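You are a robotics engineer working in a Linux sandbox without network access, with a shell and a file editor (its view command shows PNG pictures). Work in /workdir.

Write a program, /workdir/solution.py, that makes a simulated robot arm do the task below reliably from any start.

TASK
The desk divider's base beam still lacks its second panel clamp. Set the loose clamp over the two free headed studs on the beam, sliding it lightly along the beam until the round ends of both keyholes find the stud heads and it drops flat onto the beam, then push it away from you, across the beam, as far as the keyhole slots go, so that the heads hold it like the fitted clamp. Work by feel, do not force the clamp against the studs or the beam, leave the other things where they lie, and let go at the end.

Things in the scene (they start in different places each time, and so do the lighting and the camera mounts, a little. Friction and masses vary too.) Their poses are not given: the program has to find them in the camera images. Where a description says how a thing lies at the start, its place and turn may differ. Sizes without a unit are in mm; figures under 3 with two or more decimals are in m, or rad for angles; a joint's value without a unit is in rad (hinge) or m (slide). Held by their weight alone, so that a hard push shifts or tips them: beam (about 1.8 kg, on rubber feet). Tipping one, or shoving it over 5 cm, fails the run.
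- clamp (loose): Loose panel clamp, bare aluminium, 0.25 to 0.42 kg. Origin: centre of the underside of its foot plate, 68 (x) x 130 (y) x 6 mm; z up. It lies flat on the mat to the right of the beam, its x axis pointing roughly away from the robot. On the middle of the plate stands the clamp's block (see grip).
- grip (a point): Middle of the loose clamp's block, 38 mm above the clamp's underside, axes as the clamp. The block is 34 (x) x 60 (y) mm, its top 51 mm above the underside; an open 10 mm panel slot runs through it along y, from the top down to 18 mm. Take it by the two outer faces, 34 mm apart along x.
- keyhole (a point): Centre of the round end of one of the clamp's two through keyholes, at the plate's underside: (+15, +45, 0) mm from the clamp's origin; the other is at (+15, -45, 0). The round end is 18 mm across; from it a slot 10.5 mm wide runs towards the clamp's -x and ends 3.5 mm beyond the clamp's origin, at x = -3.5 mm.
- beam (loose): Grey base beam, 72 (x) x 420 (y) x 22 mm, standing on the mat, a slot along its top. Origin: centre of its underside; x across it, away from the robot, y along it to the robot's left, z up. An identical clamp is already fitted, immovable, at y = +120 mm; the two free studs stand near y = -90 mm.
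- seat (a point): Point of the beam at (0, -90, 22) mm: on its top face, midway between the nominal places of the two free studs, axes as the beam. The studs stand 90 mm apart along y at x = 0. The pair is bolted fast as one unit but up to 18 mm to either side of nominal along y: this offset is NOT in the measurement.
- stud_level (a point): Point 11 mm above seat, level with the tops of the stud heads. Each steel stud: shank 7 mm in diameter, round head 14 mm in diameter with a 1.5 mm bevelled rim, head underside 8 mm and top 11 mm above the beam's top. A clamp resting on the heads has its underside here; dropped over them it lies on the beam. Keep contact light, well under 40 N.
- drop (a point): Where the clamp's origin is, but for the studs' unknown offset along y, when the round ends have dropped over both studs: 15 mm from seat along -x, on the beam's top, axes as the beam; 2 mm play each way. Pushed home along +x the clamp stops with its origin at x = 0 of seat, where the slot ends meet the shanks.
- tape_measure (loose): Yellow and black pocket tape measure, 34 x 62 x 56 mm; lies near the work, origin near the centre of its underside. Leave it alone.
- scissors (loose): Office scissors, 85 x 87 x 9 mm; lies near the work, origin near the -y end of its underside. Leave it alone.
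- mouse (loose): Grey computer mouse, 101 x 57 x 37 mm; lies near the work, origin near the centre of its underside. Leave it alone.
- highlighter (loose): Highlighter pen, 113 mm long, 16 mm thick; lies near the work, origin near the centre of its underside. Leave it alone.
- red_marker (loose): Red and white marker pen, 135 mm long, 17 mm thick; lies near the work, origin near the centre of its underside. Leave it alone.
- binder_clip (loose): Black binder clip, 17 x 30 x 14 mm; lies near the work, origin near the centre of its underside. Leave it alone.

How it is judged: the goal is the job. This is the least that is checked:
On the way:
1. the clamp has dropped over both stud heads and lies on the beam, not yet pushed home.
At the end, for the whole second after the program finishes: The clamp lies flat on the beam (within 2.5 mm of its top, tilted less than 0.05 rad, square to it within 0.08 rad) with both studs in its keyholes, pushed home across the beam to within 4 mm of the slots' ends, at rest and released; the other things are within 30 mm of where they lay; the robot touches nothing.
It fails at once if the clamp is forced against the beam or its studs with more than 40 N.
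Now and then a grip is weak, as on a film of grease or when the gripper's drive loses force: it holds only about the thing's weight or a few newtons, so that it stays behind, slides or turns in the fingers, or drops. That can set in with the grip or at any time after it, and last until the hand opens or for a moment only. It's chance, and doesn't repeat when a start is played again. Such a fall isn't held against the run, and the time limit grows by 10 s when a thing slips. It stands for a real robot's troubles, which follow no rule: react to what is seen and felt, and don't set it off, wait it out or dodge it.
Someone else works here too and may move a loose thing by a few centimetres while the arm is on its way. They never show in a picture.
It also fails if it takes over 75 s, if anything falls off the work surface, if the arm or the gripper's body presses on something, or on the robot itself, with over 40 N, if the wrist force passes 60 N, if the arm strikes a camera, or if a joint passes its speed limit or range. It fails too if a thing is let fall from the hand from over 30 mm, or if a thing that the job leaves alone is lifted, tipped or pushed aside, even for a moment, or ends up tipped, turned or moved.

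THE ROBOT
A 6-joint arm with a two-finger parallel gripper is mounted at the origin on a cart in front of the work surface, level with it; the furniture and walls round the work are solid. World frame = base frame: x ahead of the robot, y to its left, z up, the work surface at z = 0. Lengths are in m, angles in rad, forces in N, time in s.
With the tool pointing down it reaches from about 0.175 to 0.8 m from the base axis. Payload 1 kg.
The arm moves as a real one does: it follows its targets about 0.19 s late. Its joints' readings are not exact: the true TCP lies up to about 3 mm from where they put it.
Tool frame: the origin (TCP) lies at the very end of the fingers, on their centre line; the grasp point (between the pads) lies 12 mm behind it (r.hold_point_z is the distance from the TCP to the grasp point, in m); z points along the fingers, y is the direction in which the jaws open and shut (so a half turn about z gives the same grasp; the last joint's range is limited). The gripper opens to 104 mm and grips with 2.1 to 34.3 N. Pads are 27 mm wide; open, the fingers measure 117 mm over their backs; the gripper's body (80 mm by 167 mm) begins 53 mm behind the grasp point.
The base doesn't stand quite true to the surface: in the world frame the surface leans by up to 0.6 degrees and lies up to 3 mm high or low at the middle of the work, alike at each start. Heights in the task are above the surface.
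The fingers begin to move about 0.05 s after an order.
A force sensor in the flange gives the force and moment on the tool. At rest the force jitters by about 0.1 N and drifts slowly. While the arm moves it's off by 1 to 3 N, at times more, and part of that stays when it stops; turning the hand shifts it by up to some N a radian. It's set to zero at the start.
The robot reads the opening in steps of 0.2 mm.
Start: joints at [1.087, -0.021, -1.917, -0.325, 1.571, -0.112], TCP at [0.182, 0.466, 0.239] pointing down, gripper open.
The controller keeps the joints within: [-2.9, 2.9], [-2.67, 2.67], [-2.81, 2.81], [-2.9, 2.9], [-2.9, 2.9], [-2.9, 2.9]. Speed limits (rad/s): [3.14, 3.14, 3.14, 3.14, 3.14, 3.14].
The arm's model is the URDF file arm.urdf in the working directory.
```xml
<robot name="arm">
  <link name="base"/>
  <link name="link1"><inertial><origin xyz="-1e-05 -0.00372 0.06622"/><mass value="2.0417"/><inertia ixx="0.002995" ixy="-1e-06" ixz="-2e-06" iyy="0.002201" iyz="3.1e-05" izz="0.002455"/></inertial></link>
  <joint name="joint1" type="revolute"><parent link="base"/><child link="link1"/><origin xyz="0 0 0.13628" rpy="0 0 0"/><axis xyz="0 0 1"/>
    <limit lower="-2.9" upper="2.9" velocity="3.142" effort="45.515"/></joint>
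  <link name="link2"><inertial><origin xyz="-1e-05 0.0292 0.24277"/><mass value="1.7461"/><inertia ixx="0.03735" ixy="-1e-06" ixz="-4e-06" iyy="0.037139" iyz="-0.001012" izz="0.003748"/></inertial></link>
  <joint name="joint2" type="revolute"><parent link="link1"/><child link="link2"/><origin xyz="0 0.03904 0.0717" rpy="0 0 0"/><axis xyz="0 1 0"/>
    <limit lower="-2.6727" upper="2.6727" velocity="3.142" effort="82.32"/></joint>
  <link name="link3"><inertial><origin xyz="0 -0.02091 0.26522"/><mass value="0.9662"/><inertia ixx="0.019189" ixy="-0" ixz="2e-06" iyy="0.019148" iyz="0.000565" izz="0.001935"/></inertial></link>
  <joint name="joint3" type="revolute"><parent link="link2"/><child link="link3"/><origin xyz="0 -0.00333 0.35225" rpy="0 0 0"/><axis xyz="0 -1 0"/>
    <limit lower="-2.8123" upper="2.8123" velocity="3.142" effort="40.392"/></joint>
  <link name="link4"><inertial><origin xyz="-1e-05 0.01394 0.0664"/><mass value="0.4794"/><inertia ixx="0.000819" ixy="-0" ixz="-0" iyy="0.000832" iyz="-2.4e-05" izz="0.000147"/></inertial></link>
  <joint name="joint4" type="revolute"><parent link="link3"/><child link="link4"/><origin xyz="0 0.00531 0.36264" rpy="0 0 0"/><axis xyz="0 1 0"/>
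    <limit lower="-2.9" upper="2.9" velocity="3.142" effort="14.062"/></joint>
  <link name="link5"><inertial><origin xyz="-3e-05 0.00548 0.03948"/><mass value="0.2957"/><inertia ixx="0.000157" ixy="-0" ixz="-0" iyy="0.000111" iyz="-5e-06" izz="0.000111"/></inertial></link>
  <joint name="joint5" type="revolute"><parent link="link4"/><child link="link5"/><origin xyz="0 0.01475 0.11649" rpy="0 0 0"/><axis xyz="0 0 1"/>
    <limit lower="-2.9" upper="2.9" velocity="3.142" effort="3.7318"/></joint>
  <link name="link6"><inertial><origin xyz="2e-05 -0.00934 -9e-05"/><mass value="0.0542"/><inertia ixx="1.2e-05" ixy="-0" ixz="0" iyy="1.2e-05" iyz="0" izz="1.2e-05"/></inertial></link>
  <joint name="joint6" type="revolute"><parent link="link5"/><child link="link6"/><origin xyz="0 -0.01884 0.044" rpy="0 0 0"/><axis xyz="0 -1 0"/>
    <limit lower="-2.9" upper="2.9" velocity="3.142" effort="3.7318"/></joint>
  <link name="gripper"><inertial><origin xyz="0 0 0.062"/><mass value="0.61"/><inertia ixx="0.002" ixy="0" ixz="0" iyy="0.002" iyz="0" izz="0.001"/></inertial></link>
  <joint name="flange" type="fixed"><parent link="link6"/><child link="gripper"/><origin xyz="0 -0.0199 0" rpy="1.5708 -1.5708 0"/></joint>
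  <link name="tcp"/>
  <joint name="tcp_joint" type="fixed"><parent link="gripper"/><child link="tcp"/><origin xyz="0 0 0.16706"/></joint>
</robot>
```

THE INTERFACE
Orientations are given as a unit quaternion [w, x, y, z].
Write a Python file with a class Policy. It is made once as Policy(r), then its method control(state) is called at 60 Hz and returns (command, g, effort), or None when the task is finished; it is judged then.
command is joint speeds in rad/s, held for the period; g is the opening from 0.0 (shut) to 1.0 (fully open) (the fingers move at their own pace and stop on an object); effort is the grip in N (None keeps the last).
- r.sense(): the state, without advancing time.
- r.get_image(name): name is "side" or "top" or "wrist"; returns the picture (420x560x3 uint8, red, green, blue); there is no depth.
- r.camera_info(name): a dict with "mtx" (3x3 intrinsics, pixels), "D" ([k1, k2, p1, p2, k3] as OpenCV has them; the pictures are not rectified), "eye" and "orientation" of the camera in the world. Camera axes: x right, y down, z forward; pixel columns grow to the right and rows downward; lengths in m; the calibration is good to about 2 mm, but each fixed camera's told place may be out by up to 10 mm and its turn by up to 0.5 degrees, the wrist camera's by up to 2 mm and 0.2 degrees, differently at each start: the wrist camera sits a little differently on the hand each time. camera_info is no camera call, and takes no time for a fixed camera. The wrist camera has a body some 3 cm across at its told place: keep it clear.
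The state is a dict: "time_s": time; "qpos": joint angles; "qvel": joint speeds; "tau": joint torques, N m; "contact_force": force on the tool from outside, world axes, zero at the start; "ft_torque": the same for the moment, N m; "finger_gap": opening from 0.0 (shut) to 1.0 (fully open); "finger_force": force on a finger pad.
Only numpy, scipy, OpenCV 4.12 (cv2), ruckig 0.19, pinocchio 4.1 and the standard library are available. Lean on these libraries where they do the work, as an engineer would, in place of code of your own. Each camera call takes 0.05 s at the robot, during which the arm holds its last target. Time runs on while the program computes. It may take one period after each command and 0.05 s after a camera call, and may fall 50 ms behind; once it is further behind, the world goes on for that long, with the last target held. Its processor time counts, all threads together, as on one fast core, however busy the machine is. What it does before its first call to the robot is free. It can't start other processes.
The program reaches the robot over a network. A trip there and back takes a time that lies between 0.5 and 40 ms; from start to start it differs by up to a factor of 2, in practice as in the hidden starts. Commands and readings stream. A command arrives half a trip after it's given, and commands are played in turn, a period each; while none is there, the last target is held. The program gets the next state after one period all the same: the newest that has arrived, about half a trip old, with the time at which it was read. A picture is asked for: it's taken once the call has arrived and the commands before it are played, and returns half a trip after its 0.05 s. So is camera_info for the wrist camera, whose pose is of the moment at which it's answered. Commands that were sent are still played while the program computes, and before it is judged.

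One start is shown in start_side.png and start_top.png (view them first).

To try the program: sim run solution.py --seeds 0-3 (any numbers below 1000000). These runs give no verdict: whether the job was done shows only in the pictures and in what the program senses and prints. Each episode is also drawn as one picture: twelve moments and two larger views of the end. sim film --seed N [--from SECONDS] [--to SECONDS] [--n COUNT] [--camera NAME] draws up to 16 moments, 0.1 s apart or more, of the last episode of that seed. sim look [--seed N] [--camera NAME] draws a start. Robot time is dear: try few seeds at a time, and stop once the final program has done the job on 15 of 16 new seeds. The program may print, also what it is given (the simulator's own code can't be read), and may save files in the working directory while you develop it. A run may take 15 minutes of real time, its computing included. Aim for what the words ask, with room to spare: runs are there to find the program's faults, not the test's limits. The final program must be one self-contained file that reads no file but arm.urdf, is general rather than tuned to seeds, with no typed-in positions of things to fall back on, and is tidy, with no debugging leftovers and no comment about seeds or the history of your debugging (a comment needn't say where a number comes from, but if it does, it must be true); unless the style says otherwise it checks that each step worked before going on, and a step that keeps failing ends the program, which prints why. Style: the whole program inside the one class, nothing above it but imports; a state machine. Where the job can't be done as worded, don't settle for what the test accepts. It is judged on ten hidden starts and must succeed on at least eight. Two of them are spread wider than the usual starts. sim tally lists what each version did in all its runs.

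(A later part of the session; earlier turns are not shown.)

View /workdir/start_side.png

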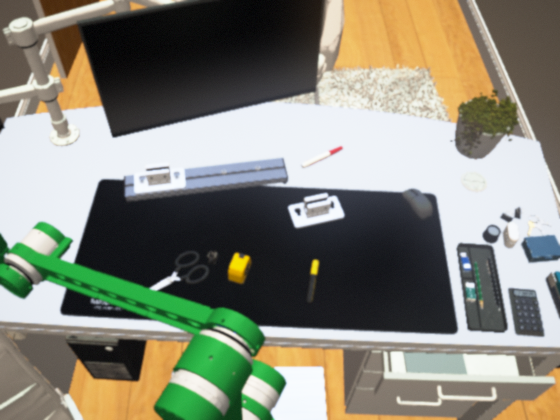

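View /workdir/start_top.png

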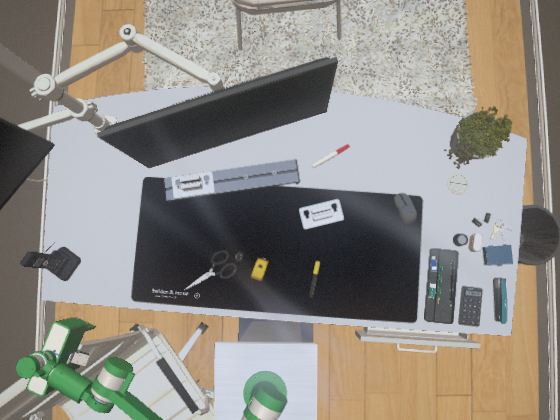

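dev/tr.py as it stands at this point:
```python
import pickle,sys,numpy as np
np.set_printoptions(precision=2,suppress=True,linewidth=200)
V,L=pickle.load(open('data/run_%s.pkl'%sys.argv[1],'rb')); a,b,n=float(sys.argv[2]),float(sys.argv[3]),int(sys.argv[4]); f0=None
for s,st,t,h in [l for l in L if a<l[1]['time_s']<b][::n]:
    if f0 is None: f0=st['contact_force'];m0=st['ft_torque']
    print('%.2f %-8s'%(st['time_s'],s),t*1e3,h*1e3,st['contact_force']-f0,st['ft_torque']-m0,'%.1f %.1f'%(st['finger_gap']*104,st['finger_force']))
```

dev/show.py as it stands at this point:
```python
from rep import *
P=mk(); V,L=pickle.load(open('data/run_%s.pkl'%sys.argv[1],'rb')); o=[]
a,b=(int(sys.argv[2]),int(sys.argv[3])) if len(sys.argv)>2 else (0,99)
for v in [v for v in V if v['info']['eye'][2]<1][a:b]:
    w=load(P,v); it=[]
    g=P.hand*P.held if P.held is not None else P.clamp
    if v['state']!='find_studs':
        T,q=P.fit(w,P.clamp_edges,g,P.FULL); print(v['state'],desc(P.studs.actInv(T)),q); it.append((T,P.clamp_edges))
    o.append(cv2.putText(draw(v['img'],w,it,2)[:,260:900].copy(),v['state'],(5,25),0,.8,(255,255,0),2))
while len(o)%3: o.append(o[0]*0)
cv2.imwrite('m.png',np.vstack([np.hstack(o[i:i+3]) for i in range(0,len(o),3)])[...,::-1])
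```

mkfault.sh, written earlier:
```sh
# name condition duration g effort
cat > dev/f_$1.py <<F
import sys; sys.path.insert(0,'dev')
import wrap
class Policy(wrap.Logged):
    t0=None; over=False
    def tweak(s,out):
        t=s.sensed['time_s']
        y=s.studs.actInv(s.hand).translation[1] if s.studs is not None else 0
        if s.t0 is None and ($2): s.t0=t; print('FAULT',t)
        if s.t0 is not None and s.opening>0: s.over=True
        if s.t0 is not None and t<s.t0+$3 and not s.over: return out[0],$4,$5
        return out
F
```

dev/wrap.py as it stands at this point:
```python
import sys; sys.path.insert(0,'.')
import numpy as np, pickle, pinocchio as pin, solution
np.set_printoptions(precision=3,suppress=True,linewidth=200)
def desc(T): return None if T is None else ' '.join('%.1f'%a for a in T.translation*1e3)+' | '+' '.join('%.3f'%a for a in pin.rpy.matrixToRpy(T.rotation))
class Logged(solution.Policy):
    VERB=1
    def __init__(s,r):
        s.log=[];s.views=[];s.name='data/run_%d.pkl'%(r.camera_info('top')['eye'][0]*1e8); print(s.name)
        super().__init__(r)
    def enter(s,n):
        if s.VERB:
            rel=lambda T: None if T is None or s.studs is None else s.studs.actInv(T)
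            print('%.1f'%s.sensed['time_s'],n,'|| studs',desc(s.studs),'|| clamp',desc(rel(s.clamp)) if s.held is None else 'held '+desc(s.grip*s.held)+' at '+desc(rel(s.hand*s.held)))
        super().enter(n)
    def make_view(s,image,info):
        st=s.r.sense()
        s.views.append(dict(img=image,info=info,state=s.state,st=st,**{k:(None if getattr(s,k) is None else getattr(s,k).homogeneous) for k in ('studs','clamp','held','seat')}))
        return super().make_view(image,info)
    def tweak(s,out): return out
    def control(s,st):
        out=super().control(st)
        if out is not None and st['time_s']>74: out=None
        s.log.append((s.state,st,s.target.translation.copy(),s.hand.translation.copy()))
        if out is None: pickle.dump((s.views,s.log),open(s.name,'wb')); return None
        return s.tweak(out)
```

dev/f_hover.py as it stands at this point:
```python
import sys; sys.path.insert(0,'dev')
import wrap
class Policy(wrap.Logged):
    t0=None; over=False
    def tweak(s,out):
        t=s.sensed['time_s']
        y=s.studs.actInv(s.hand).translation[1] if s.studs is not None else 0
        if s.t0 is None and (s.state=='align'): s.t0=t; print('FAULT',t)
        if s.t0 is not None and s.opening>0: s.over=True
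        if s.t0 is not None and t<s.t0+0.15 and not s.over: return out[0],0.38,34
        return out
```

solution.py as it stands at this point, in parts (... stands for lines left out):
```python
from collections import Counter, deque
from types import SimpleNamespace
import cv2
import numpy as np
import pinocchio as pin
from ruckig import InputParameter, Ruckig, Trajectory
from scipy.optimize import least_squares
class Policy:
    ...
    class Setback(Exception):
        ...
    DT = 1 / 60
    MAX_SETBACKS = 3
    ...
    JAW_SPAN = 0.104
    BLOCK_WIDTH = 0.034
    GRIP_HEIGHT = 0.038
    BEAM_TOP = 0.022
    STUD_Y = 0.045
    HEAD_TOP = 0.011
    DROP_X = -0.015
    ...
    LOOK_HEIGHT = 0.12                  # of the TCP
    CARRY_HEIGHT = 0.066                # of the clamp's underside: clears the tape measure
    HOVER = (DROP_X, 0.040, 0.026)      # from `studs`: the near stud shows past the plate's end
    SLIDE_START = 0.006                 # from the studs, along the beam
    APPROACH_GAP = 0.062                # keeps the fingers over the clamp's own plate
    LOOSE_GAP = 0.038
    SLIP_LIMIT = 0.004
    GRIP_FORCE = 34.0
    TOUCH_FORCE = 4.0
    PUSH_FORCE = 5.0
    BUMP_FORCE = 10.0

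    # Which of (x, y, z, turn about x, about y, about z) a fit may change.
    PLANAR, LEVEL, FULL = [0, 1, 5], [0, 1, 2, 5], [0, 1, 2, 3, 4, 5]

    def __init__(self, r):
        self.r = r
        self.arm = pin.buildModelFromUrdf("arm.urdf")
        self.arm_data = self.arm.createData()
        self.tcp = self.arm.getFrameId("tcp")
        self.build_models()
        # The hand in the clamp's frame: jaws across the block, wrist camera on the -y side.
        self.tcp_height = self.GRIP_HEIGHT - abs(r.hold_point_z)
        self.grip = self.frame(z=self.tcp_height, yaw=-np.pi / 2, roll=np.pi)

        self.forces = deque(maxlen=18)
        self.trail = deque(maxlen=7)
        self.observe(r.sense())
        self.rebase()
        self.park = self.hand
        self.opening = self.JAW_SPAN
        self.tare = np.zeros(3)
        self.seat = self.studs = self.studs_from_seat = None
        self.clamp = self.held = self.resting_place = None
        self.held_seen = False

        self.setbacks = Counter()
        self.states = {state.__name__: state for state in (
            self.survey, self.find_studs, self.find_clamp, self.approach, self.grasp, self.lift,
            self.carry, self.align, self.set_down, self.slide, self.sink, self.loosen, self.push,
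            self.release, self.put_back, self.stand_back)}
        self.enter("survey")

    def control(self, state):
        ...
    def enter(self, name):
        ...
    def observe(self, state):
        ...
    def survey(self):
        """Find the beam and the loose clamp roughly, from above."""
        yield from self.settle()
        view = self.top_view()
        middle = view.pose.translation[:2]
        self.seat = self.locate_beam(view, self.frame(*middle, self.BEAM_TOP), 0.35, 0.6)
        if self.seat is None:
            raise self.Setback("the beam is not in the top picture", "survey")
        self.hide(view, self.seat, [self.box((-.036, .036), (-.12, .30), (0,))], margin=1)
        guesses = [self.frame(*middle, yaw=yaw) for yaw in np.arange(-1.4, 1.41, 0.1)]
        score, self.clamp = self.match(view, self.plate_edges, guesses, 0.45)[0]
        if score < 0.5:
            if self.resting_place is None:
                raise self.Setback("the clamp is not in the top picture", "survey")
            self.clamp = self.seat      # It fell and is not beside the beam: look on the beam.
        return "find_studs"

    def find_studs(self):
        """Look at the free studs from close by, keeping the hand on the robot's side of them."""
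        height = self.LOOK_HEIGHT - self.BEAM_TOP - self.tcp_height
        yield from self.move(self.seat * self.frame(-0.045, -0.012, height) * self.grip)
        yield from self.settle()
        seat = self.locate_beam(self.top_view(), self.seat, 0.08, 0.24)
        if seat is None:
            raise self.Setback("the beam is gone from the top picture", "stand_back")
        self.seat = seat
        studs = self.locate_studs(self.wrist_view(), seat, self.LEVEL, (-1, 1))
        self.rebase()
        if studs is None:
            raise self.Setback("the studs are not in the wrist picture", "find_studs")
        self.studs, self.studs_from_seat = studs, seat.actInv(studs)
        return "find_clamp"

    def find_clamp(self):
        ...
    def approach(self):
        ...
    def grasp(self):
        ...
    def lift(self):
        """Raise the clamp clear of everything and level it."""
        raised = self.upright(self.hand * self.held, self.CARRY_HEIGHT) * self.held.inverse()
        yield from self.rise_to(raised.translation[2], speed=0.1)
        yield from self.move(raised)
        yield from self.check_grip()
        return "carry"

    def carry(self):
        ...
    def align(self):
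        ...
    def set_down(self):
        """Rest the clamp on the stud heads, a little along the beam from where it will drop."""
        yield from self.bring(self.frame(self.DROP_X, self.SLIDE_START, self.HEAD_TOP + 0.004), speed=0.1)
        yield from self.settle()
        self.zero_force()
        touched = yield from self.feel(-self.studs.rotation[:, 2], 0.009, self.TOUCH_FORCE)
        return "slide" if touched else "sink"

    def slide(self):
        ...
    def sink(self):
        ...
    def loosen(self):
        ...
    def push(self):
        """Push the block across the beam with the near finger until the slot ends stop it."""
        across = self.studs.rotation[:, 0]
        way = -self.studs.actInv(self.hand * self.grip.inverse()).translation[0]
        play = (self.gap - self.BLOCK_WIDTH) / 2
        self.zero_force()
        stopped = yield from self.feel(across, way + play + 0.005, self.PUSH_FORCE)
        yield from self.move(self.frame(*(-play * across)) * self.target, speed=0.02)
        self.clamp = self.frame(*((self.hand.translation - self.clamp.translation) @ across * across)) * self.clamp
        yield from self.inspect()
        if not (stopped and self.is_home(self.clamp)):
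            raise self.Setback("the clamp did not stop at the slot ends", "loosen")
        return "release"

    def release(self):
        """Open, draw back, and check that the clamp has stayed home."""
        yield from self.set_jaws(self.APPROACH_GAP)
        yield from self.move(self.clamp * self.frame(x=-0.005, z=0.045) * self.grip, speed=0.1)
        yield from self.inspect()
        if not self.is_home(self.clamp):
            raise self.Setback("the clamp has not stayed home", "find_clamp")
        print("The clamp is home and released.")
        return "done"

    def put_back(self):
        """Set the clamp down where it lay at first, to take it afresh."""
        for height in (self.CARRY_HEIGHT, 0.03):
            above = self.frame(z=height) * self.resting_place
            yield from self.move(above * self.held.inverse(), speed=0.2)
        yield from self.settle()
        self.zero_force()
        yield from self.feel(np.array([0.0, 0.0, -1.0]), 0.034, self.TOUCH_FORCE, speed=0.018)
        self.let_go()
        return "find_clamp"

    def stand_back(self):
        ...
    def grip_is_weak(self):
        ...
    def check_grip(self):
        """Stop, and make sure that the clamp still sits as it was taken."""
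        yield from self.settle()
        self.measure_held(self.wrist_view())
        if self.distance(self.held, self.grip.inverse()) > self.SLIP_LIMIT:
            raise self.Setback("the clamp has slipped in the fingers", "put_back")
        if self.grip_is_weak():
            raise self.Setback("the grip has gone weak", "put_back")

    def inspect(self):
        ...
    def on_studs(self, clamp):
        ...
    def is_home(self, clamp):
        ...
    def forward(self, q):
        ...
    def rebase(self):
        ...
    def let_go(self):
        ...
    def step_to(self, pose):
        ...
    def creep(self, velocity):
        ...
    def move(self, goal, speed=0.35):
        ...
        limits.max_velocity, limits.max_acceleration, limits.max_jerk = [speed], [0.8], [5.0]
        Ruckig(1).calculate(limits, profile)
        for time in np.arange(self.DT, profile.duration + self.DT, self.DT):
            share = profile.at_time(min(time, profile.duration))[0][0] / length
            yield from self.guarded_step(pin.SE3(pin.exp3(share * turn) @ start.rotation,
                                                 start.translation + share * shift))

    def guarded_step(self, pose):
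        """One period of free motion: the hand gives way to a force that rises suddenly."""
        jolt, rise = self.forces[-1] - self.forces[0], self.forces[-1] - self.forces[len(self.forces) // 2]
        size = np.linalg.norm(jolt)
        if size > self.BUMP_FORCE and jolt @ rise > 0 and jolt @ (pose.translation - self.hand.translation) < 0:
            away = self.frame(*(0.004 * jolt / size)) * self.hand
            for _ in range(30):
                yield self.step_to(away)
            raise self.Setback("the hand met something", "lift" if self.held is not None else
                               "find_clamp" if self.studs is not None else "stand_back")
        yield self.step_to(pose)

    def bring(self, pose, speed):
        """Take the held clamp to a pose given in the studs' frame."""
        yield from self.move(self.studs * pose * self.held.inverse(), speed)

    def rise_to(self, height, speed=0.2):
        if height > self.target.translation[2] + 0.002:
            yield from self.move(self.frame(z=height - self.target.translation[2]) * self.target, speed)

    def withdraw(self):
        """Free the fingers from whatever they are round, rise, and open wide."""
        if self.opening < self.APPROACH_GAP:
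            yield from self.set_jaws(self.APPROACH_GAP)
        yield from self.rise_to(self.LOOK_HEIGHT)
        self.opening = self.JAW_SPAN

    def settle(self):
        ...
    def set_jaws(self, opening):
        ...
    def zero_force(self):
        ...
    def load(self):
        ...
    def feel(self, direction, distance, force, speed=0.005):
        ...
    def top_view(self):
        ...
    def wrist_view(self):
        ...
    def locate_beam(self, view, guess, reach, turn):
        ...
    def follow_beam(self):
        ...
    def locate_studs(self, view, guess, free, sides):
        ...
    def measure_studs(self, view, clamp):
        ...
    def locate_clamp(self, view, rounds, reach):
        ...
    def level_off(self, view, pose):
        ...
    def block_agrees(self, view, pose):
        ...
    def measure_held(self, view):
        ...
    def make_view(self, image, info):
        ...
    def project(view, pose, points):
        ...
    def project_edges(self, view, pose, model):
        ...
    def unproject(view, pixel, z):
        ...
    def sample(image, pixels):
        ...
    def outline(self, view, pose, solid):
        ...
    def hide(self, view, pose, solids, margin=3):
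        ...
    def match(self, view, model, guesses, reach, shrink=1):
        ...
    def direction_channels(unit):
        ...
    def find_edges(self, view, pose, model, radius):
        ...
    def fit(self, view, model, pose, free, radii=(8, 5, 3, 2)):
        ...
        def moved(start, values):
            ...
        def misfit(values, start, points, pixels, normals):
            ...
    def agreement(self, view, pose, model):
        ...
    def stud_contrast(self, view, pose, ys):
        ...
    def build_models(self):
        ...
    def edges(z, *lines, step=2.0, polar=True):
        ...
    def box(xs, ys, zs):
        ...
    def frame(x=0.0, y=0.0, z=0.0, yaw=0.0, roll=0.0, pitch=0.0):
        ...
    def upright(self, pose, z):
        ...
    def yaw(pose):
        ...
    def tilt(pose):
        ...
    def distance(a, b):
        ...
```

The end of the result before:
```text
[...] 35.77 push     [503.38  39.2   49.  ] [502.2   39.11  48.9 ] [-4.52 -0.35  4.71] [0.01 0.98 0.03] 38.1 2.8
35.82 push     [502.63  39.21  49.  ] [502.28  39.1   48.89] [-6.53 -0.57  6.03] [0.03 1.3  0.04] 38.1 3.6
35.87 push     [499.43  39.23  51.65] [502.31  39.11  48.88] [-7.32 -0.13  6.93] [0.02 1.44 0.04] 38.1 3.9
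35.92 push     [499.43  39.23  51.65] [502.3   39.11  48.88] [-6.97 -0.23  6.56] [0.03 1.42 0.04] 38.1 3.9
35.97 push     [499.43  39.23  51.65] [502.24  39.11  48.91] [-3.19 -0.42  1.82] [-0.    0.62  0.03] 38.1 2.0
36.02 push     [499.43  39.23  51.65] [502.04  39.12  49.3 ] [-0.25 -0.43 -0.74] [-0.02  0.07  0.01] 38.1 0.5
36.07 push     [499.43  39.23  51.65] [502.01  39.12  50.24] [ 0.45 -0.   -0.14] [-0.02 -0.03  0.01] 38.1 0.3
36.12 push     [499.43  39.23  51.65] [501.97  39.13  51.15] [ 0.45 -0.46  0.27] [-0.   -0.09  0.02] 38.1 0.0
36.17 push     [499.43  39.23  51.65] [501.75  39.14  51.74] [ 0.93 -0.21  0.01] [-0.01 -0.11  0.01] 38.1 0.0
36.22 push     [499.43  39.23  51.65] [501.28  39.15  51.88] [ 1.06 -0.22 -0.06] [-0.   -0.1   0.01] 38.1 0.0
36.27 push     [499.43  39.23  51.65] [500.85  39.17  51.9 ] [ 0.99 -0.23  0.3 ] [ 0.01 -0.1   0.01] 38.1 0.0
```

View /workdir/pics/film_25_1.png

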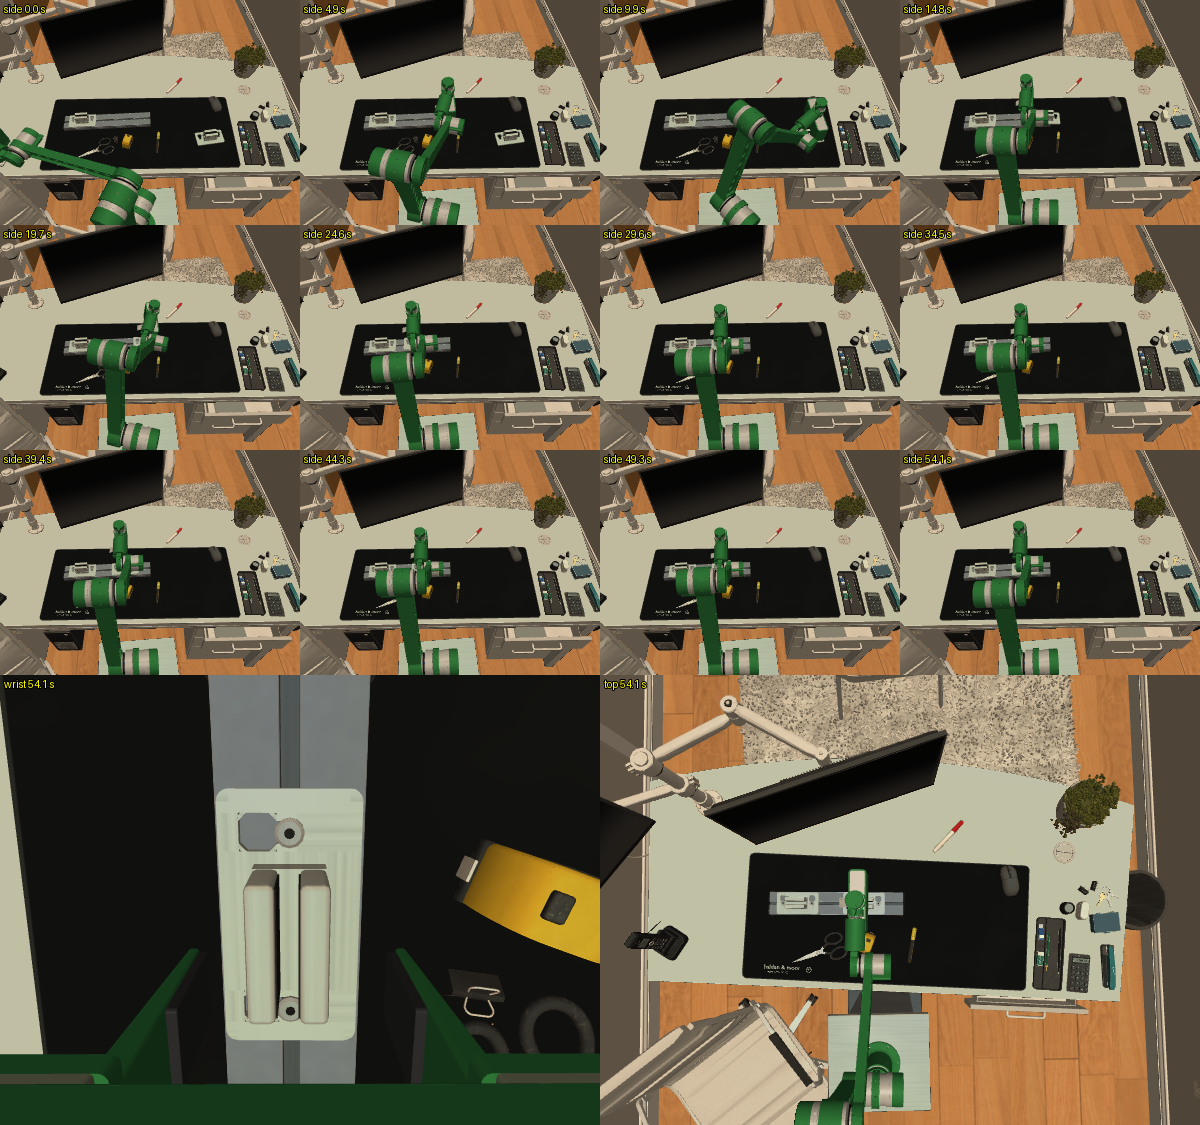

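```bash
cd /workdir; python3 - <<'E'
s=open('solution.py').read()
a=s.index("    def guarded_step("); b=s.index("    def bring(")
s=s[:a]+'''    def guarded_step(self, pose):
        """One period of free motion: the hand draws back from a sudden force against it."""
        ahead = pose.translation - self.hand.translation
        if np.linalg.norm(ahead) > 0.002 and len(self.forces) == self.forces.maxlen:
            ahead /= np.linalg.norm(ahead)
            resistance = -np.array(self.forces) @ ahead
            if np.median(resistance[-3:]) - np.median(resistance[:-6]) > self.BUMP_FORCE:
                back = self.frame(*(-0.004 * ahead)) * self.hand
                for _ in range(30):
                    yield self.step_to(back)
                raise self.Setback("the hand met something", "lift" if self.held is not None else
                                   "find_clamp" if self.studs is not None else "stand_back")
        yield self.step_to(pose)

'''+s[b:]
s=s.replace("deque(maxlen=18)","deque(maxlen=36)").replace("BUMP_FORCE = 10.0","BUMP_FORCE = 12.0")
open('solution.py','w').write(s)
E
cat > dev/guard.py <<'E'
import pickle,glob,numpy as np
for n in glob.glob('data/run_*'):
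    V,L=pickle.load(open(n,'rb')); F=np.array([l[1]['contact_force'] for l in L]); m={}
    for i in range(36,len(L)):
        a=L[i][2]-L[i][3]
        if np.linalg.norm(a)>.002:
            r=-F[i-35:i+1]@a/np.linalg.norm(a); m[L[i][0]]=round(max(m.get(L[i][0],0),float(np.median(r[-3:])-np.median(r[:-6]))),1)
    print(n,m)
E
python3 dev/guard.py; sed -i "s/^    def enter(s,n):/    def enter(s,n):/" dev/wrap.py; sim run dev/f_hover.py --seeds 2
```

```text
data/run_44312728.pkl {'find_studs': 5.1, 'find_clamp': 1.6, 'approach': 1.2, 'lift': 5.9, 'carry': 2.2, 'align': 0, 'set_down': 3.0, 'slide': 1.4, 'push': 4.4, 'release': 1.3}
data/run_42777047.pkl {'find_studs': 1.8, 'find_clamp': 1.7, 'approach': 1.7, 'lift': 6.1, 'carry': 1.5, 'align': 0, 'set_down': 3.0, 'slide': 3.4, 'sink': 3.2, 'push': 0.0, 'release': 1.0}
data/run_44834357.pkl {'find_studs': 2.1, 'find_clamp': 2.0, 'approach': 1.6, 'lift': 7.1, 'carry': 2.2, 'align': 0, 'set_down': 2.8, 'slide': 1.5, 'sink': 2.8, 'push': 0.2, 'release': 1.6}
data/run_44580082.pkl {'find_studs': 3.7, 'find_clamp': 2.9, 'approach': 1.3, 'lift': 4.9, 'carry': 1.5, 'align': 0.9, 'set_down': 3.1, 'slide': 1.2, 'sink': 3.0, 'push': 0, 'release': 0.6}
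data/run_43310416.pkl {'find_studs': 2.5, 'find_clamp': 1.3, 'approach': 1.6, 'lift': 6.4, 'failed': 3.5}
data/run_42676073.pkl {'find_studs': 2.0, 'find_clamp': 1.2, 'approach': 0.8, 'lift': 6.5, 'carry': 2.1, 'align': 0, 'set_down': 2.7, 'slide': 2.5, 'sink': 2.8, 'push': 0.3, 'release': 1.2}
seed 2: ran (54.73 s, 2.32 s of it while the program computed)
  peaks (forces smoothed over 0.04 s; joint_speed as a share of its limit): {'wrist_N': 10.04, 'joint_speed': 0.37}; upsets: ['clamp was moved 19 mm at 5.1 s']
  printed:
    data/run_43310416.pkl
    0.0 survey || studs None || clamp None
    0.2 find_studs || studs None || clamp None
    4.2 find_clamp || studs 525.8 72.7 21.2 | 0.000 0.000 -0.131 || clamp 49.1 -282.0 -21.2 | 0.000 -0.000 0.231
    6.2 approach || studs 525.8 72.7 21.2 | 0.000 0.000 -0.131 || clamp 58.8 -290.1 -20.8 | 0.000 -0.000 0.270
    8.9 grasp || studs 525.8 72.7 21.2 | 0.000 0.000 -0.131 || clamp 58.9 -290.1 -21.1 | 0.000 -0.000 0.270
    9.2 lift || studs 525.8 72.7 21.2 | 0.000 0.000 -0.131 || clamp held 0.0 0.0 0.0 | 0.000 -0.000 0.000 at 59.2 -289.7 -20.9 | -0.000 -0.001 0.270
    10.8 carry || studs 525.8 72.7 21.2 | 0.000 0.000 -0.131 || clamp held -0.6 -0.1 -0.2 | -0.000 -0.000 -0.003 at 58.6 -289.8 44.5 | 0.000 -0.000 0.267
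    14.3 align || studs 525.8 72.7 21.2 | 0.000 0.000 -0.131 || clamp held -0.6 -0.1 -0.2 | -0.000 -0.000 -0.003 at -16.2 33.1 27.0 | 0.004 0.001 0.008
    FAULT 14.3167
    14.8 set_down || studs 525.5 72.6 21.2 | 0.000 0.000 -0.134 || clamp held 3.0 1.5 -16.9 | 0.073 -0.072 -0.060 at -9.8 41.5 10.8 | 0.073 -0.077 -0.056
    17.3 slide || studs 525.5 72.6 21.2 | 0.000 0.000 -0.134 || clamp held 3.0 1.5 -16.9 | 0.073 -0.072 -0.060 at -16.9 13.8 10.0 | 0.019 0.005 0.008
    In 'slide' the keyholes did not find the heads; going on with 'carry'.
    21.5 carry || studs 525.5 72.6 21.2 | 0.000 0.000 -0.134 || clamp held 3.0 1.5 -16.9 | 0.073 -0.072 -0.060 at -20.2 -1.4 15.0 | 0.007 0.016 0.007
    In 'carry' the clamp has slipped in the fingers; going on with 'put_back'.
    22.8 put_back || studs 524.2 58.2 21.2 | 0.000 0.000 -0.129 || clamp held 1.9 15.6 -16.1 | 0.320 -0.048 -0.014 at -2.0 28.9 43.9 | 0.250 0.027 0.046
    28.0 find_clamp || studs 524.2 58.2 21.2 | 0.000 0.000 -0.129 || clamp 59.6 -276.1 -21.9 | -0.011 0.001 0.277
    30.7 approach || studs 524.2 58.2 21.2 | 0.000 0.000 -0.129 || clamp 60.0 -277.0 -20.8 | 0.000 -0.000 0.277
    33.4 grasp || studs 524.2 58.2 21.2 | 0.000 0.000 -0.129 || clamp 60.0 -277.0 -21.1 | 0.000 -0.000 0.277
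    33.7 lift || studs 524.2 58.2 21.2 | 0.000 0.000 -0.129 || clamp held 0.0 0.0 0.0 | 0.000 -0.000 0.000 at 60.3 -276.6 -21.0 | -0.000 -0.001 0.277
    35.4 carry || studs 524.2 58.2 21.2 | 0.000 0.000 -0.129 || clamp held -0.6 -0.1 -0.1 | -0.000 0.000 -0.003 at 59.7 -276.8 44.6 | 0.000 -0.000 0.274
    38.8 align || studs 524.2 58.2 21.2 | 0.000 0.000 -0.129 || clamp held -0.6 -0.1 -0.1 | -0.000 0.000 -0.003 at -16.2 33.2 27.0 | 0.004 0.001 0.008
    39.4 set_down || studs 523.9 58.5 21.2 | 0.000 0.000 -0.130 || clamp held -0.6 -0.1 -0.1 | -0.000 0.000 -0.003 at -14.5 39.2 26.0 | -0.001 -0.000 -0.000
    41.7 slide || studs 523.9 58.5 21.2 | 0.000 0.000 -0.130 || clamp held -0.6 -0.1 -0.1 | -0.000 0.000 -0.003 at -13.8 6.3 11.9 | 0.001 -0.004 -0.001
    43.8 sink || studs 523.9 58.5 21.2 | 0.000 0.000 -0.130 || clamp held -0.6 -0.1 -0.1 | -0.000 0.000 -0.003 at -15.0 0.5 9.4 | 0.000 -0.000 0.001
    45.7 loosen || studs 523.9 58.5 21.2 | 0.000 0.000 -0.130 || clamp -14.0 0.1 1.2 | 0.001 -0.004 0.001
    46.3 push || studs 524.0 58.4 21.2 | 0.000 0.000 -0.130 || clamp -14.1 0.3 0.0 | 0.000 -0.000 0.002
    50.9 release || studs 524.1 58.0 21.2 | 0.000 0.000 -0.132 || clamp 0.3 0.2 0.0 | 0.000 -0.000 0.000
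    The clamp is home and released.
    53.2 done || studs 524.1 58.4 21.2 | 0.000 0.000 -0.131 || clamp 0.3 0.3 0.0 | 0.000 -0.000 0.000
seed 2 drawn, picture: /workdir/pics/film_28_2.png
1 run
```

```bash
cd /workdir; python3 dev/tr.py 43310416 14.2 22.2 9 | cut -c1-110; python3 dev/show.py 43310416 5 8
```

View /workdir/m.png

```text
14.22 carry    [516.7  114.06  73.91] [513.7   96.07  75.82] [0. 0. 0.] [0. 0. 0.] 33.9 34.0
14.37 align    [516.72 114.35  73.89] [515.11 110.61  74.63] [1.18 0.11 0.33] [0.04 0.01 0.01] 33.9 34.0
14.52 align    [516.72 114.35  73.89] [517.4  113.38  75.55] [ 0.5  -0.45  3.58] [-0.04  0.03  0.01] 39.0 0.2
14.67 align    [516.72 114.35  73.89] [517.84 113.79  75.46] [-0.3   0.32  6.18] [-0.08  0.29  0.  ] 34.3 32.9
15.03 set_down [516.53 113.07  74.12] [517.89 114.04  75.25] [-1.91 -0.73  9.52] [-0.15  0.48  0.  ] 34.3 33.0
15.18 set_down [514.87 102.16  76.08] [517.86 114.01  75.31] [-0.29  0.29  8.54] [-0.04  0.11  0.01] 34.3 33.1
15.33 set_down [512.74  88.05  78.61] [515.89 108.61  75.19] [0.1  2.25 8.03] [ 0.2  -0.04 -0.  ] 34.3 33.0
15.48 set_down [511.84  82.13  79.67] [512.45  98.69  75.17] [1.65 4.66 3.75] [ 0.99 -0.33  0.07] 34.3 32.8
15.63 set_down [511.83  82.04  79.69] [509.66  92.66  75.36] [0.96 8.24 1.26] [ 1.79 -0.16 -0.02] 33.7 33.8
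15.78 set_down [511.83  82.04  79.69] [508.97  91.14  75.96] [1.61 8.48 0.88] [ 1.85 -0.28  0.01] 33.7 33.9
15.93 set_down [511.83  82.04  79.69] [508.63  89.33  75.68] [1.91 7.55 0.25] [ 1.64 -0.36  0.03] 33.7 33.9
16.08 set_down [511.83  82.04  79.19] [508.64  89.29  75.71] [1.66 7.65 0.34] [ 1.68 -0.35  0.02] 33.7 33.9
16.23 set_down [511.83  82.04  78.44] [508.65  89.28  75.72] [1.87 7.62 0.41] [ 1.67 -0.35  0.03] 33.7 33.9
16.38 set_down [511.83  82.04  77.69] [508.72  89.27  75.75] [1.01 7.5  0.27] [ 1.65 -0.2  -0.01] 33.7 33.8
16.53 set_down [511.83  82.04  76.94] [508.87  89.28  75.74] [0.22 7.52 0.39] [ 1.65  0.03 -0.09] 33.7 33.8
16.68 set_down [511.83  82.04  76.19] [509.29  89.35  75.55] [-0.33  7.56  0.68] [ 1.67  0.07 -0.1 ] 33.7 33.8
16.83 set_down [511.83  82.04  75.44] [509.7   89.39  75.25] [0.34 7.59 1.59] [ 1.67  0.03 -0.08] 33.7 33.8
16.98 set_down [511.83  82.04  74.69] [510.14  89.33  75.  ] [-0.32  7.29  2.3 ] [ 1.61  0.09 -0.07] 33.7 33.9
17.13 set_down [511.83  82.04  73.94] [510.63  89.24  74.83] [-0.52  6.81  3.53] [ 1.57  0.14 -0.08] 33.7 33.9
17.28 slide    [511.81  81.94  74.47] [511.11  89.16  74.68] [-0.92  6.47  4.94] [ 1.54  0.19 -0.08] 33.7 33.9
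17.43 slide    [511.75  81.5   74.6 ] [511.18  89.15  74.69] [-0.93  6.62  4.98] [ 1.57  0.19 -0.08] 33.7 33.9
17.58 slide    [511.69  81.05  74.72] [511.2   89.11  74.68] [-0.8   7.15  4.99] [ 1.65  0.17 -0.09] 33.7 33.9
17.73 slide    [511.63  80.61  74.81] [511.24  89.03  74.68] [-0.61  7.7   4.79] [ 1.76  0.16 -0.09] 33.7 33.9
17.88 slide    [511.57  80.16  74.88] [511.28  88.92  74.68] [-0.27  8.16  4.19] [ 1.85  0.07 -0.07] 33.7 33.9
18.03 slide    [511.51  79.71  74.94] [511.31  88.82  74.68] [-0.19  8.51  4.45] [ 1.94  0.03 -0.09] 33.7 33.9
18.18 slide    [511.45  79.27  75.  ] [511.32  88.74  74.66] [0.23 9.06 4.38] [ 2.02 -0.02 -0.07] 33.7 33.9
18.33 slide    [511.39  78.82  75.11] [511.31  88.68  74.67] [0.37 9.74 4.32] [ 2.11 -0.05 -0.08] 33.7 33.9
18.48 slide    [511.33  78.38  75.16] [511.25  88.61  74.69] [ 0.95 10.16  3.92] [ 2.18 -0.14 -0.08] 33.7 33.9
18.63 slide    [511.27  77.93  75.09] [511.19  87.8   74.68] [1.21 8.87 3.52] [ 1.93 -0.19 -0.03] 33.7 33.9
18.78 slide    [511.21  77.48  75.04] [511.18  87.45  74.7 ] [1.43 9.66 3.83] [ 2.08 -0.22 -0.01] 33.7 33.9
18.93 slide    [511.15  77.04  75.  ] [511.16  87.39  74.72] [ 1.39 10.02  4.02] [ 2.2  -0.23 -0.02] 33.7 33.9
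19.08 slide    [511.09  76.59  74.92] [511.12  86.4   74.65] [1.07 8.89 4.08] [ 1.97 -0.21  0.  ] 33.7 33.9
19.23 slide    [511.03  76.15  74.93] [511.11  86.32  74.69] [1.32 9.82 3.93] [ 2.14 -0.2  -0.02] 33.7 33.9
19.38 slide    [510.97  75.7   74.9 ] [511.08  86.19  74.71] [ 1.64 10.27  3.32] [ 2.19 -0.25 -0.03] 33.7 33.9
19.53 slide    [510.91  75.25  74.86] [511.05  85.23  74.67] [1.58 9.62 3.81] [ 2.04 -0.2  -0.02] 33.7 33.9
19.68 slide    [510.85  74.81  74.83] [511.03  85.17  74.69] [ 1.24 10.21  3.95] [ 2.16 -0.23 -0.01] 33.7 33.9
19.83 slide    [510.79  74.36  74.78] [510.97  84.66  74.61] [1.41 9.35 3.6 ] [ 2.05 -0.27 -0.02] 33.7 33.9
19.98 slide    [510.73  73.92  74.74] [510.95  84.04  74.62] [1.3  9.9  3.84] [ 2.1  -0.23 -0.01] 33.7 33.9
20.13 slide    [510.67  73.47  74.71] [510.92  83.98  74.63] [ 1.5  10.62  3.69] [ 2.2  -0.26 -0.02] 33.7 33.9
20.28 slide    [510.61  73.02  74.65] [510.88  83.07  74.58] [1.12 8.9  3.58] [ 1.94 -0.21 -0.  ] 33.7 33.9
20.43 slide    [510.55  72.58  74.66] [510.86  82.92  74.61] [ 1.36 10.    4.24] [ 2.14 -0.24 -0.02] 33.7 33.9
20.58 slide    [510.49  72.13  74.63] [510.84  82.85  74.64] [ 1.66 10.66  3.67] [ 2.23 -0.27 -0.03] 33.7 33.9
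20.73 slide    [510.43  71.69  74.61] [510.79  81.86  74.59] [1.08 9.54 3.79] [ 2.07 -0.23  0.  ] 33.7 33.9
20.88 slide    [510.37  71.24  74.61] [510.78  81.79  74.63] [ 1.42 10.35  4.  ] [ 2.2  -0.26 -0.  ] 33.7 33.9
21.03 slide    [510.35  71.09  75.45] [510.71  81.02  74.58] [1.59 9.46 4.15] [ 1.94 -0.25  0.01] 33.7 34.0
21.18 slide    [510.35  71.09  82.12] [510.48  80.49  74.8 ] [2.88 9.31 0.77] [ 1.99 -0.67  0.1 ] 33.7 33.9
21.33 slide    [510.35  71.09  88.79] [508.29  77.73  76.5 ] [ 2.77  5.81 -2.1 ] [ 1.43 -0.61  0.12] 33.7 33.9
21.62 carry    [510.37  71.09  89.65] [506.69  71.37  83.77] [ 0.35  1.83 -5.89] [ 0.69 -0.11  0.  ] 33.7 33.7
21.77 carry    [513.53  71.65  93.39] [507.78  70.29  86.15] [-0.15  0.49 -5.75] [ 0.58  0.04 -0.06] 33.5 33.7
21.92 carry    [521.93  73.12 103.32] [513.63  70.52  93.05] [1.43 0.84 1.66] [ 0.38 -0.1  -0.  ] 33.5 33.9
22.07 carry    [526.36  73.89 108.55] [521.19  68.   102.33] [ 0.96 -0.71  1.3 ] [-0.03 -0.02  0.  ] 33.5 33.9
align [-10.018  41.393  10.786   0.073  -0.077  -0.059] 0.9936305732484076
carry [-1.815 15.87  35.784 -0.025  0.028  0.045] 0.33121019108280253
find_clamp [  59.961 -277.136  -20.553   -0.006    0.005    0.277] 1.0
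```

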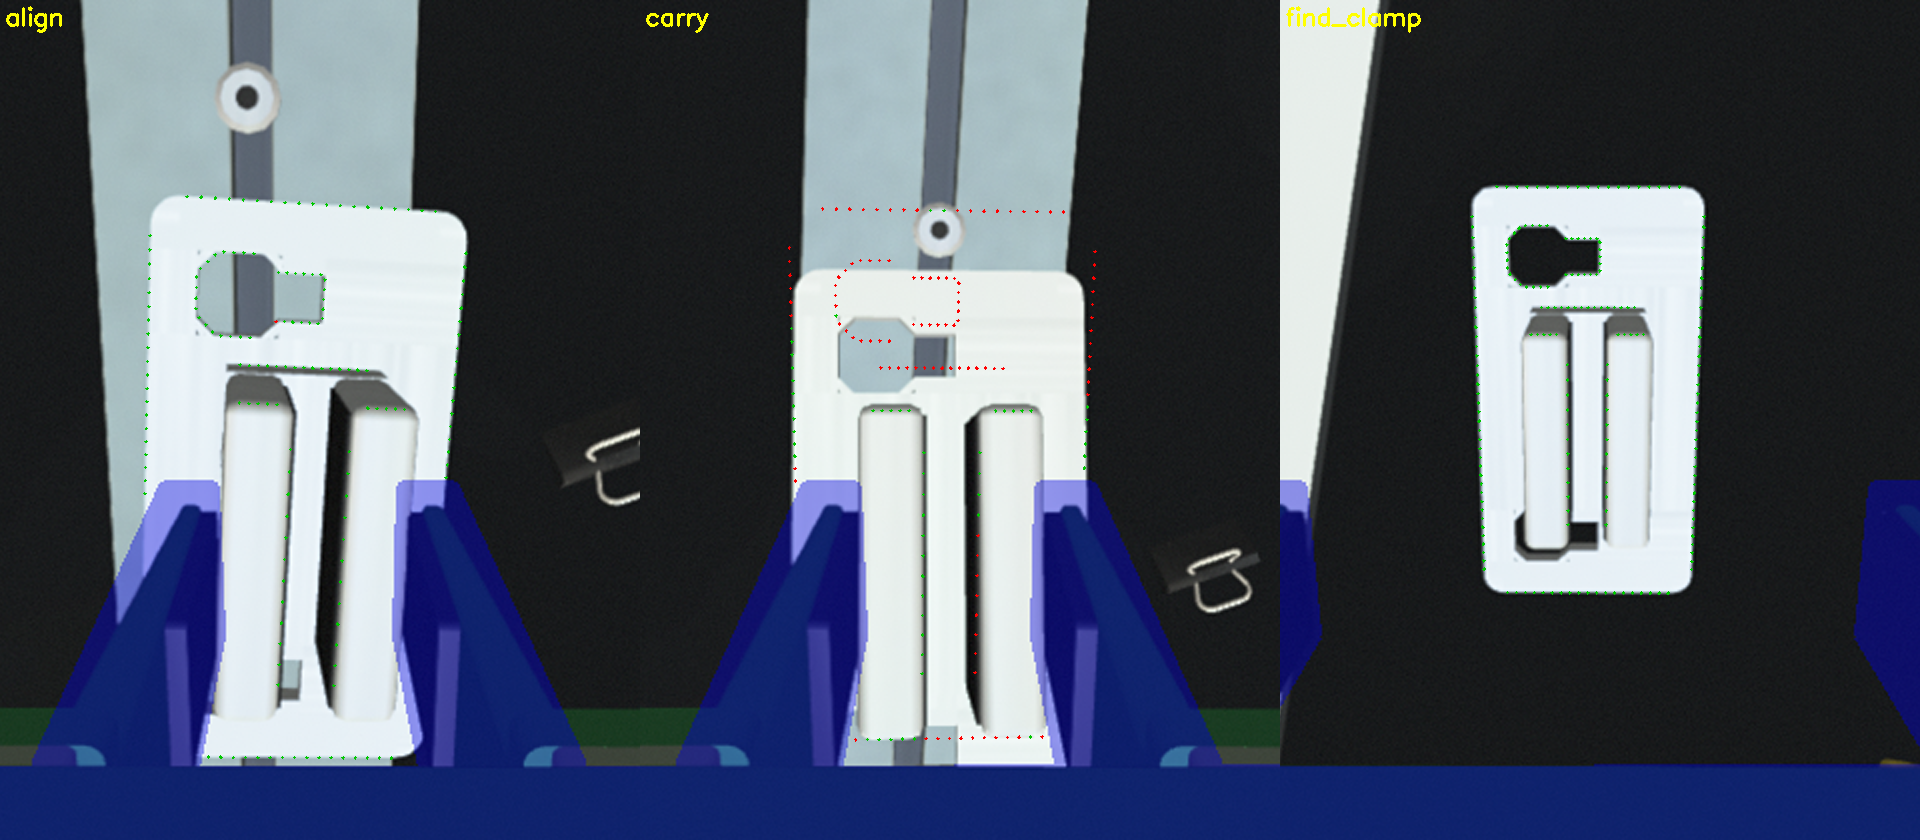

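```bash
cd /workdir; python3 - <<'E'
s=open('solution.py').read()
def rep(a,b):
    global s
    assert s.count(a)==1,a
    s=s.replace(a,b)
rep('''        """Raise the clamp clear of everything and level it."""
        raised = self.upright(self.hand * self.held, self.CARRY_HEIGHT) * self.held.inverse()
        yield from self.rise_to(raised.translation[2], speed=0.1)
        yield from self.move(raised)
        yield from self.check_grip()
        return "carry"
''','''        """Raise the clamp and see that it came along."""
        yield from self.raise_clamp()
        yield from self.check_grip()
        if self.grip_is_weak():
            raise self.Setback("the grip has gone weak", "put_back")
        return "carry"
''')
rep('''        yield from self.settle()
        view = self.wrist_view()
        self.measure_held(view)
        before = self.studs
''','''        view = yield from self.check_grip()
        before = self.studs
''')
rep('''speed=0.1)
        yield from self.settle()
        self.zero_force()
        touched''','''speed=0.1)
        yield from self.check_grip()
        self.zero_force()
        touched''')
rep('''        """Stop, and make sure that the clamp still sits as it was taken."""
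        yield from self.settle()
        self.measure_held(self.wrist_view())
''','''        """Stop, and make sure that the clamp still sits as it was taken; returns the picture."""
        yield from self.settle()
        view = self.wrist_view()
        self.measure_held(view)
''')
rep('''"put_back")
        if self.grip_is_weak():
            raise self.Setback("the grip has gone weak", "put_back")

    def inspect''','''"put_back")
        return view

    def inspect''')
rep('''afresh."""
''','''afresh."""
        yield from self.raise_clamp()
''')
rep('''    def withdraw(self):''','''    def raise_clamp(self):
        """Take the held clamp straight up, clear of everything, and level it."""
        raised = self.upright(self.hand * self.held, self.CARRY_HEIGHT) * self.held.inverse()
        yield from self.rise_to(raised.translation[2], speed=0.1)
        yield from self.move(raised)

    def withdraw(self):''')
rep('''        stopped = yield from self.feel(across, way + play + 0.005, self.PUSH_FORCE)
''','''        stopped = yield from self.feel(across, way + play - 0.004, self.PUSH_FORCE, speed=0.007)
        if not stopped:
            yield from self.feel(across, 0.008, self.PUSH_FORCE, speed=0.003)
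''')
rep('''        self.clamp = self.frame(*((self.hand.translation - self.clamp.translation) @ across * across)) * self.clamp
''','''        pushed = (self.hand.translation - self.clamp.translation) @ across - play
        self.clamp = self.frame(*(pushed * across)) * self.clamp
''')
rep('''        if not (stopped and self.is_home(self.clamp)):
            raise self.Setback("the clamp did not stop at the slot ends", "loosen")''','''        if not self.is_home(self.clamp):
            raise self.Setback("the clamp did not reach the slot ends", "loosen")''')
rep("PUSH_FORCE = 5.0","PUSH_FORCE = 4.5")
open('solution.py','w').write(s)
E
bash dev/mkfault.sh hover "s.state=='align'" 0.6 0.42 34
cat > dev/f_wide.py <<'E'
import sys; sys.path.insert(0,'dev')
import wrap, numpy as np
class Policy(wrap.Logged):
    staged=False
    def carry(s):
        if s.staged: return (yield from super().carry())
        s.staged=True
        yield from s.move(s.frame(.69,-.31,.066,.3)*s.held.inverse()); yield from s.check_grip()
        s.resting_place=s.frame(.60,-.26,s.resting_place.translation[2],1.05)
        yield from s.put_back(); s.resting_place=None
        return 'stand_back'
E
sim run dev/f_hover.py --seeds 5 | cut -c1-170;  sim run dev/f_wide.py --seeds 6 | cut -c1-170
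```

```text
seed 5: ran (48.93 s, 2.54 s of it while the program computed)
  peaks (forces smoothed over 0.04 s; joint_speed as a share of its limit): {'wrist_N': 7.23, 'joint_speed': 0.34}
  printed:
    data/run_42063978.pkl
    0.0 survey || studs None || clamp None
    0.2 find_studs || studs None || clamp None
    4.4 find_clamp || studs 565.9 78.9 20.9 | 0.000 -0.000 0.141 || clamp -139.4 -402.2 -20.9 | 0.000 0.000 -0.641
    6.8 approach || studs 565.9 78.9 20.9 | 0.000 -0.000 0.141 || clamp -137.8 -403.6 -20.4 | 0.000 0.000 -0.641
    9.5 grasp || studs 565.9 78.9 20.9 | 0.000 -0.000 0.141 || clamp -137.7 -403.4 -21.0 | 0.000 0.000 -0.641
    9.8 lift || studs 565.9 78.9 20.9 | 0.000 -0.000 0.141 || clamp held 0.0 0.0 0.0 | 0.000 -0.000 0.000 at -137.4 -403.4 -20.8 | 0.000 -0.001 -0.641
    11.4 carry || studs 565.9 78.9 20.9 | 0.000 -0.000 0.141 || clamp held -0.8 -0.2 0.1 | -0.000 -0.000 -0.001 at -138.1 -402.9 45.0 | 0.000 0.000 -0.642
    15.4 align || studs 565.9 78.9 20.9 | 0.000 -0.000 0.141 || clamp held -0.8 -0.2 0.1 | -0.000 -0.000 -0.001 at -14.0 33.7 27.3 | 0.004 -0.001 0.005
    FAULT 15.3583
    In 'align' the clamp has slipped in the fingers; going on with 'put_back'.
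    15.9 put_back || studs 565.9 78.9 20.9 | 0.000 -0.000 0.141 || clamp held 2.9 2.0 -22.5 | -0.018 0.020 0.003 at -10.2 40.5 4.9 | -0.019 0.017 0.000
    22.9 find_clamp || studs 565.9 78.9 20.9 | 0.000 -0.000 0.141 || clamp -136.0 -404.1 -20.0 | -0.004 -0.005 -0.641
    25.1 approach || studs 565.9 78.9 20.9 | 0.000 -0.000 0.141 || clamp -139.0 -405.3 -20.6 | 0.000 0.000 -0.641
    27.9 grasp || studs 565.9 78.9 20.9 | 0.000 -0.000 0.141 || clamp -138.9 -405.0 -21.0 | 0.000 0.000 -0.641
    28.2 lift || studs 565.9 78.9 20.9 | 0.000 -0.000 0.141 || clamp held 0.0 0.0 0.0 | 0.000 -0.000 0.000 at -138.7 -405.2 -20.8 | 0.000 -0.001 -0.641
    29.8 carry || studs 565.9 78.9 20.9 | 0.000 -0.000 0.141 || clamp held -0.8 0.0 0.1 | -0.000 -0.000 -0.001 at -139.3 -404.5 45.1 | 0.000 0.000 -0.642
    33.8 align || studs 565.9 78.9 20.9 | 0.000 -0.000 0.141 || clamp held -0.8 0.0 0.1 | -0.000 -0.000 -0.001 at -14.0 33.8 27.2 | 0.004 -0.001 0.005
    34.1 set_down || studs 565.6 78.8 20.9 | 0.000 -0.000 0.141 || clamp held -0.8 0.0 0.1 | -0.000 -0.000 -0.001 at -14.4 39.1 26.8 | -0.002 -0.001 -0.001
    36.5 slide || studs 565.6 78.8 20.9 | 0.000 -0.000 0.141 || clamp held -0.8 0.0 0.1 | -0.000 -0.000 -0.001 at -13.7 6.6 11.6 | 0.002 -0.005 0.000
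    38.5 sink || studs 565.6 78.8 20.9 | 0.000 -0.000 0.141 || clamp held -0.8 0.0 0.1 | -0.000 -0.000 -0.001 at -15.2 1.6 9.1 | 0.000 0.000 0.002
    40.4 loosen || studs 565.6 78.8 20.9 | 0.000 -0.000 0.141 || clamp -13.9 0.1 1.0 | 0.002 -0.004 0.001
    41.0 push || studs 565.7 79.0 20.9 | 0.000 -0.000 0.142 || clamp -14.0 0.1 0.0 | 0.000 -0.000 0.000
    45.4 release || studs 565.7 79.0 20.9 | 0.000 -0.000 0.139 || clamp 0.2 0.1 0.0 | 0.000 -0.000 0.001
    The clamp is home and released.
    47.4 done || studs 566.0 79.0 20.9 | 0.000 -0.000 0.141 || clamp 0.1 0.1 0.0 | 0.000 -0.000 0.001
seed 5 drawn, picture: /workdir/pics/film_29_5.png
1 run
seed 6: ran (53.05 s, 2.85 s of it while the program computed)
  peaks (forces smoothed over 0.04 s; joint_speed as a share of its limit): {'wrist_N': 8.33, 'joint_speed': 0.51}
  printed:
    data/run_42676073.pkl
    0.0 survey || studs None || clamp None
    0.2 find_studs || studs None || clamp None
    3.9 find_clamp || studs 503.9 -5.5 23.8 | 0.000 -0.000 0.128 || clamp -95.7 -221.9 -23.8 | 0.000 -0.000 0.172
    5.6 approach || studs 503.9 -5.5 23.8 | 0.000 -0.000 0.128 || clamp -95.9 -216.6 -21.0 | 0.000 -0.000 0.151
    8.4 grasp || studs 503.9 -5.5 23.8 | 0.000 -0.000 0.128 || clamp -96.1 -216.4 -21.4 | 0.000 -0.000 0.151
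    8.7 lift || studs 503.9 -5.5 23.8 | 0.000 -0.000 0.128 || clamp held 0.0 0.0 0.0 | 0.000 -0.000 0.000 at -95.6 -216.1 -21.3 | -0.000 -0.001 0.150
    10.3 carry || studs 503.9 -5.5 23.8 | 0.000 -0.000 0.128 || clamp held -0.9 -0.1 -0.4 | -0.000 -0.000 0.000 at -96.6 -216.4 41.7 | 0.000 -0.000 0.150
    17.4 stand_back || studs 503.9 -5.5 23.8 | 0.000 -0.000 0.128 || clamp 64.0 -265.2 -22.3 | -0.005 -0.002 0.922
    21.7 survey || studs 503.9 -5.5 23.8 | 0.000 -0.000 0.128 || clamp 64.0 -265.2 -22.3 | -0.005 -0.002 0.922
    22.2 find_studs || studs 503.9 -5.5 23.8 | 0.000 -0.000 0.128 || clamp 60.7 -268.3 -23.8 | 0.000 -0.000 0.972
    26.4 find_clamp || studs 503.9 -5.5 23.9 | 0.000 -0.000 0.128 || clamp 60.7 -268.3 -23.9 | 0.000 -0.000 0.972
    28.4 approach || studs 503.9 -5.5 23.9 | 0.000 -0.000 0.128 || clamp 64.1 -265.3 -21.7 | 0.000 -0.000 0.924
    31.2 grasp || studs 503.9 -5.5 23.9 | 0.000 -0.000 0.128 || clamp 63.8 -265.1 -22.4 | 0.000 -0.000 0.923
    31.6 lift || studs 503.9 -5.5 23.9 | 0.000 -0.000 0.128 || clamp held 0.0 0.0 0.0 | 0.000 -0.000 0.000 at 64.3 -264.5 -22.3 | -0.000 -0.003 0.923
    33.3 carry || studs 503.9 -5.5 23.9 | 0.000 -0.000 0.128 || clamp held -0.9 0.1 -0.9 | -0.000 0.000 -0.004 at 63.6 -265.3 41.2 | 0.000 -0.000 0.919
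    37.0 align || studs 503.9 -5.5 23.9 | 0.000 -0.000 0.128 || clamp held -0.9 0.1 -0.9 | -0.000 0.000 -0.004 at -13.8 32.7 26.9 | 0.004 -0.001 0.008
    37.5 set_down || studs 503.7 -5.8 23.9 | 0.000 -0.000 0.129 || clamp held -0.9 0.1 -0.9 | -0.000 0.000 -0.004 at -14.7 39.3 26.1 | -0.002 0.000 -0.001
    40.2 slide || studs 503.7 -5.8 23.9 | 0.000 -0.000 0.129 || clamp held -0.9 0.1 -0.9 | -0.000 0.000 -0.004 at -13.6 5.8 10.2 | -0.001 -0.004 -0.001
    42.2 sink || studs 503.7 -5.8 23.9 | 0.000 -0.000 0.129 || clamp held -0.9 0.1 -0.9 | -0.000 0.000 -0.004 at -15.6 1.1 7.7 | 0.000 0.001 0.000
    44.2 loosen || studs 503.7 -5.8 23.9 | 0.000 -0.000 0.129 || clamp -13.9 0.0 -0.6 | -0.002 -0.004 -0.001
    44.8 push || studs 503.5 -5.6 23.9 | 0.000 -0.000 0.130 || clamp -13.8 -0.3 0.0 | 0.000 -0.000 0.002
    49.6 release || studs 503.9 -5.7 23.9 | 0.000 -0.000 0.127 || clamp 0.2 -0.2 0.0 | 0.000 -0.000 0.001
    The clamp is home and released.
    51.5 done || studs 504.0 -5.5 23.9 | 0.000 -0.000 0.129 || clamp 0.1 -0.1 0.0 | 0.000 -0.000 0.001
seed 6 drawn, picture: /workdir/pics/film_30_6.png
1 run
```

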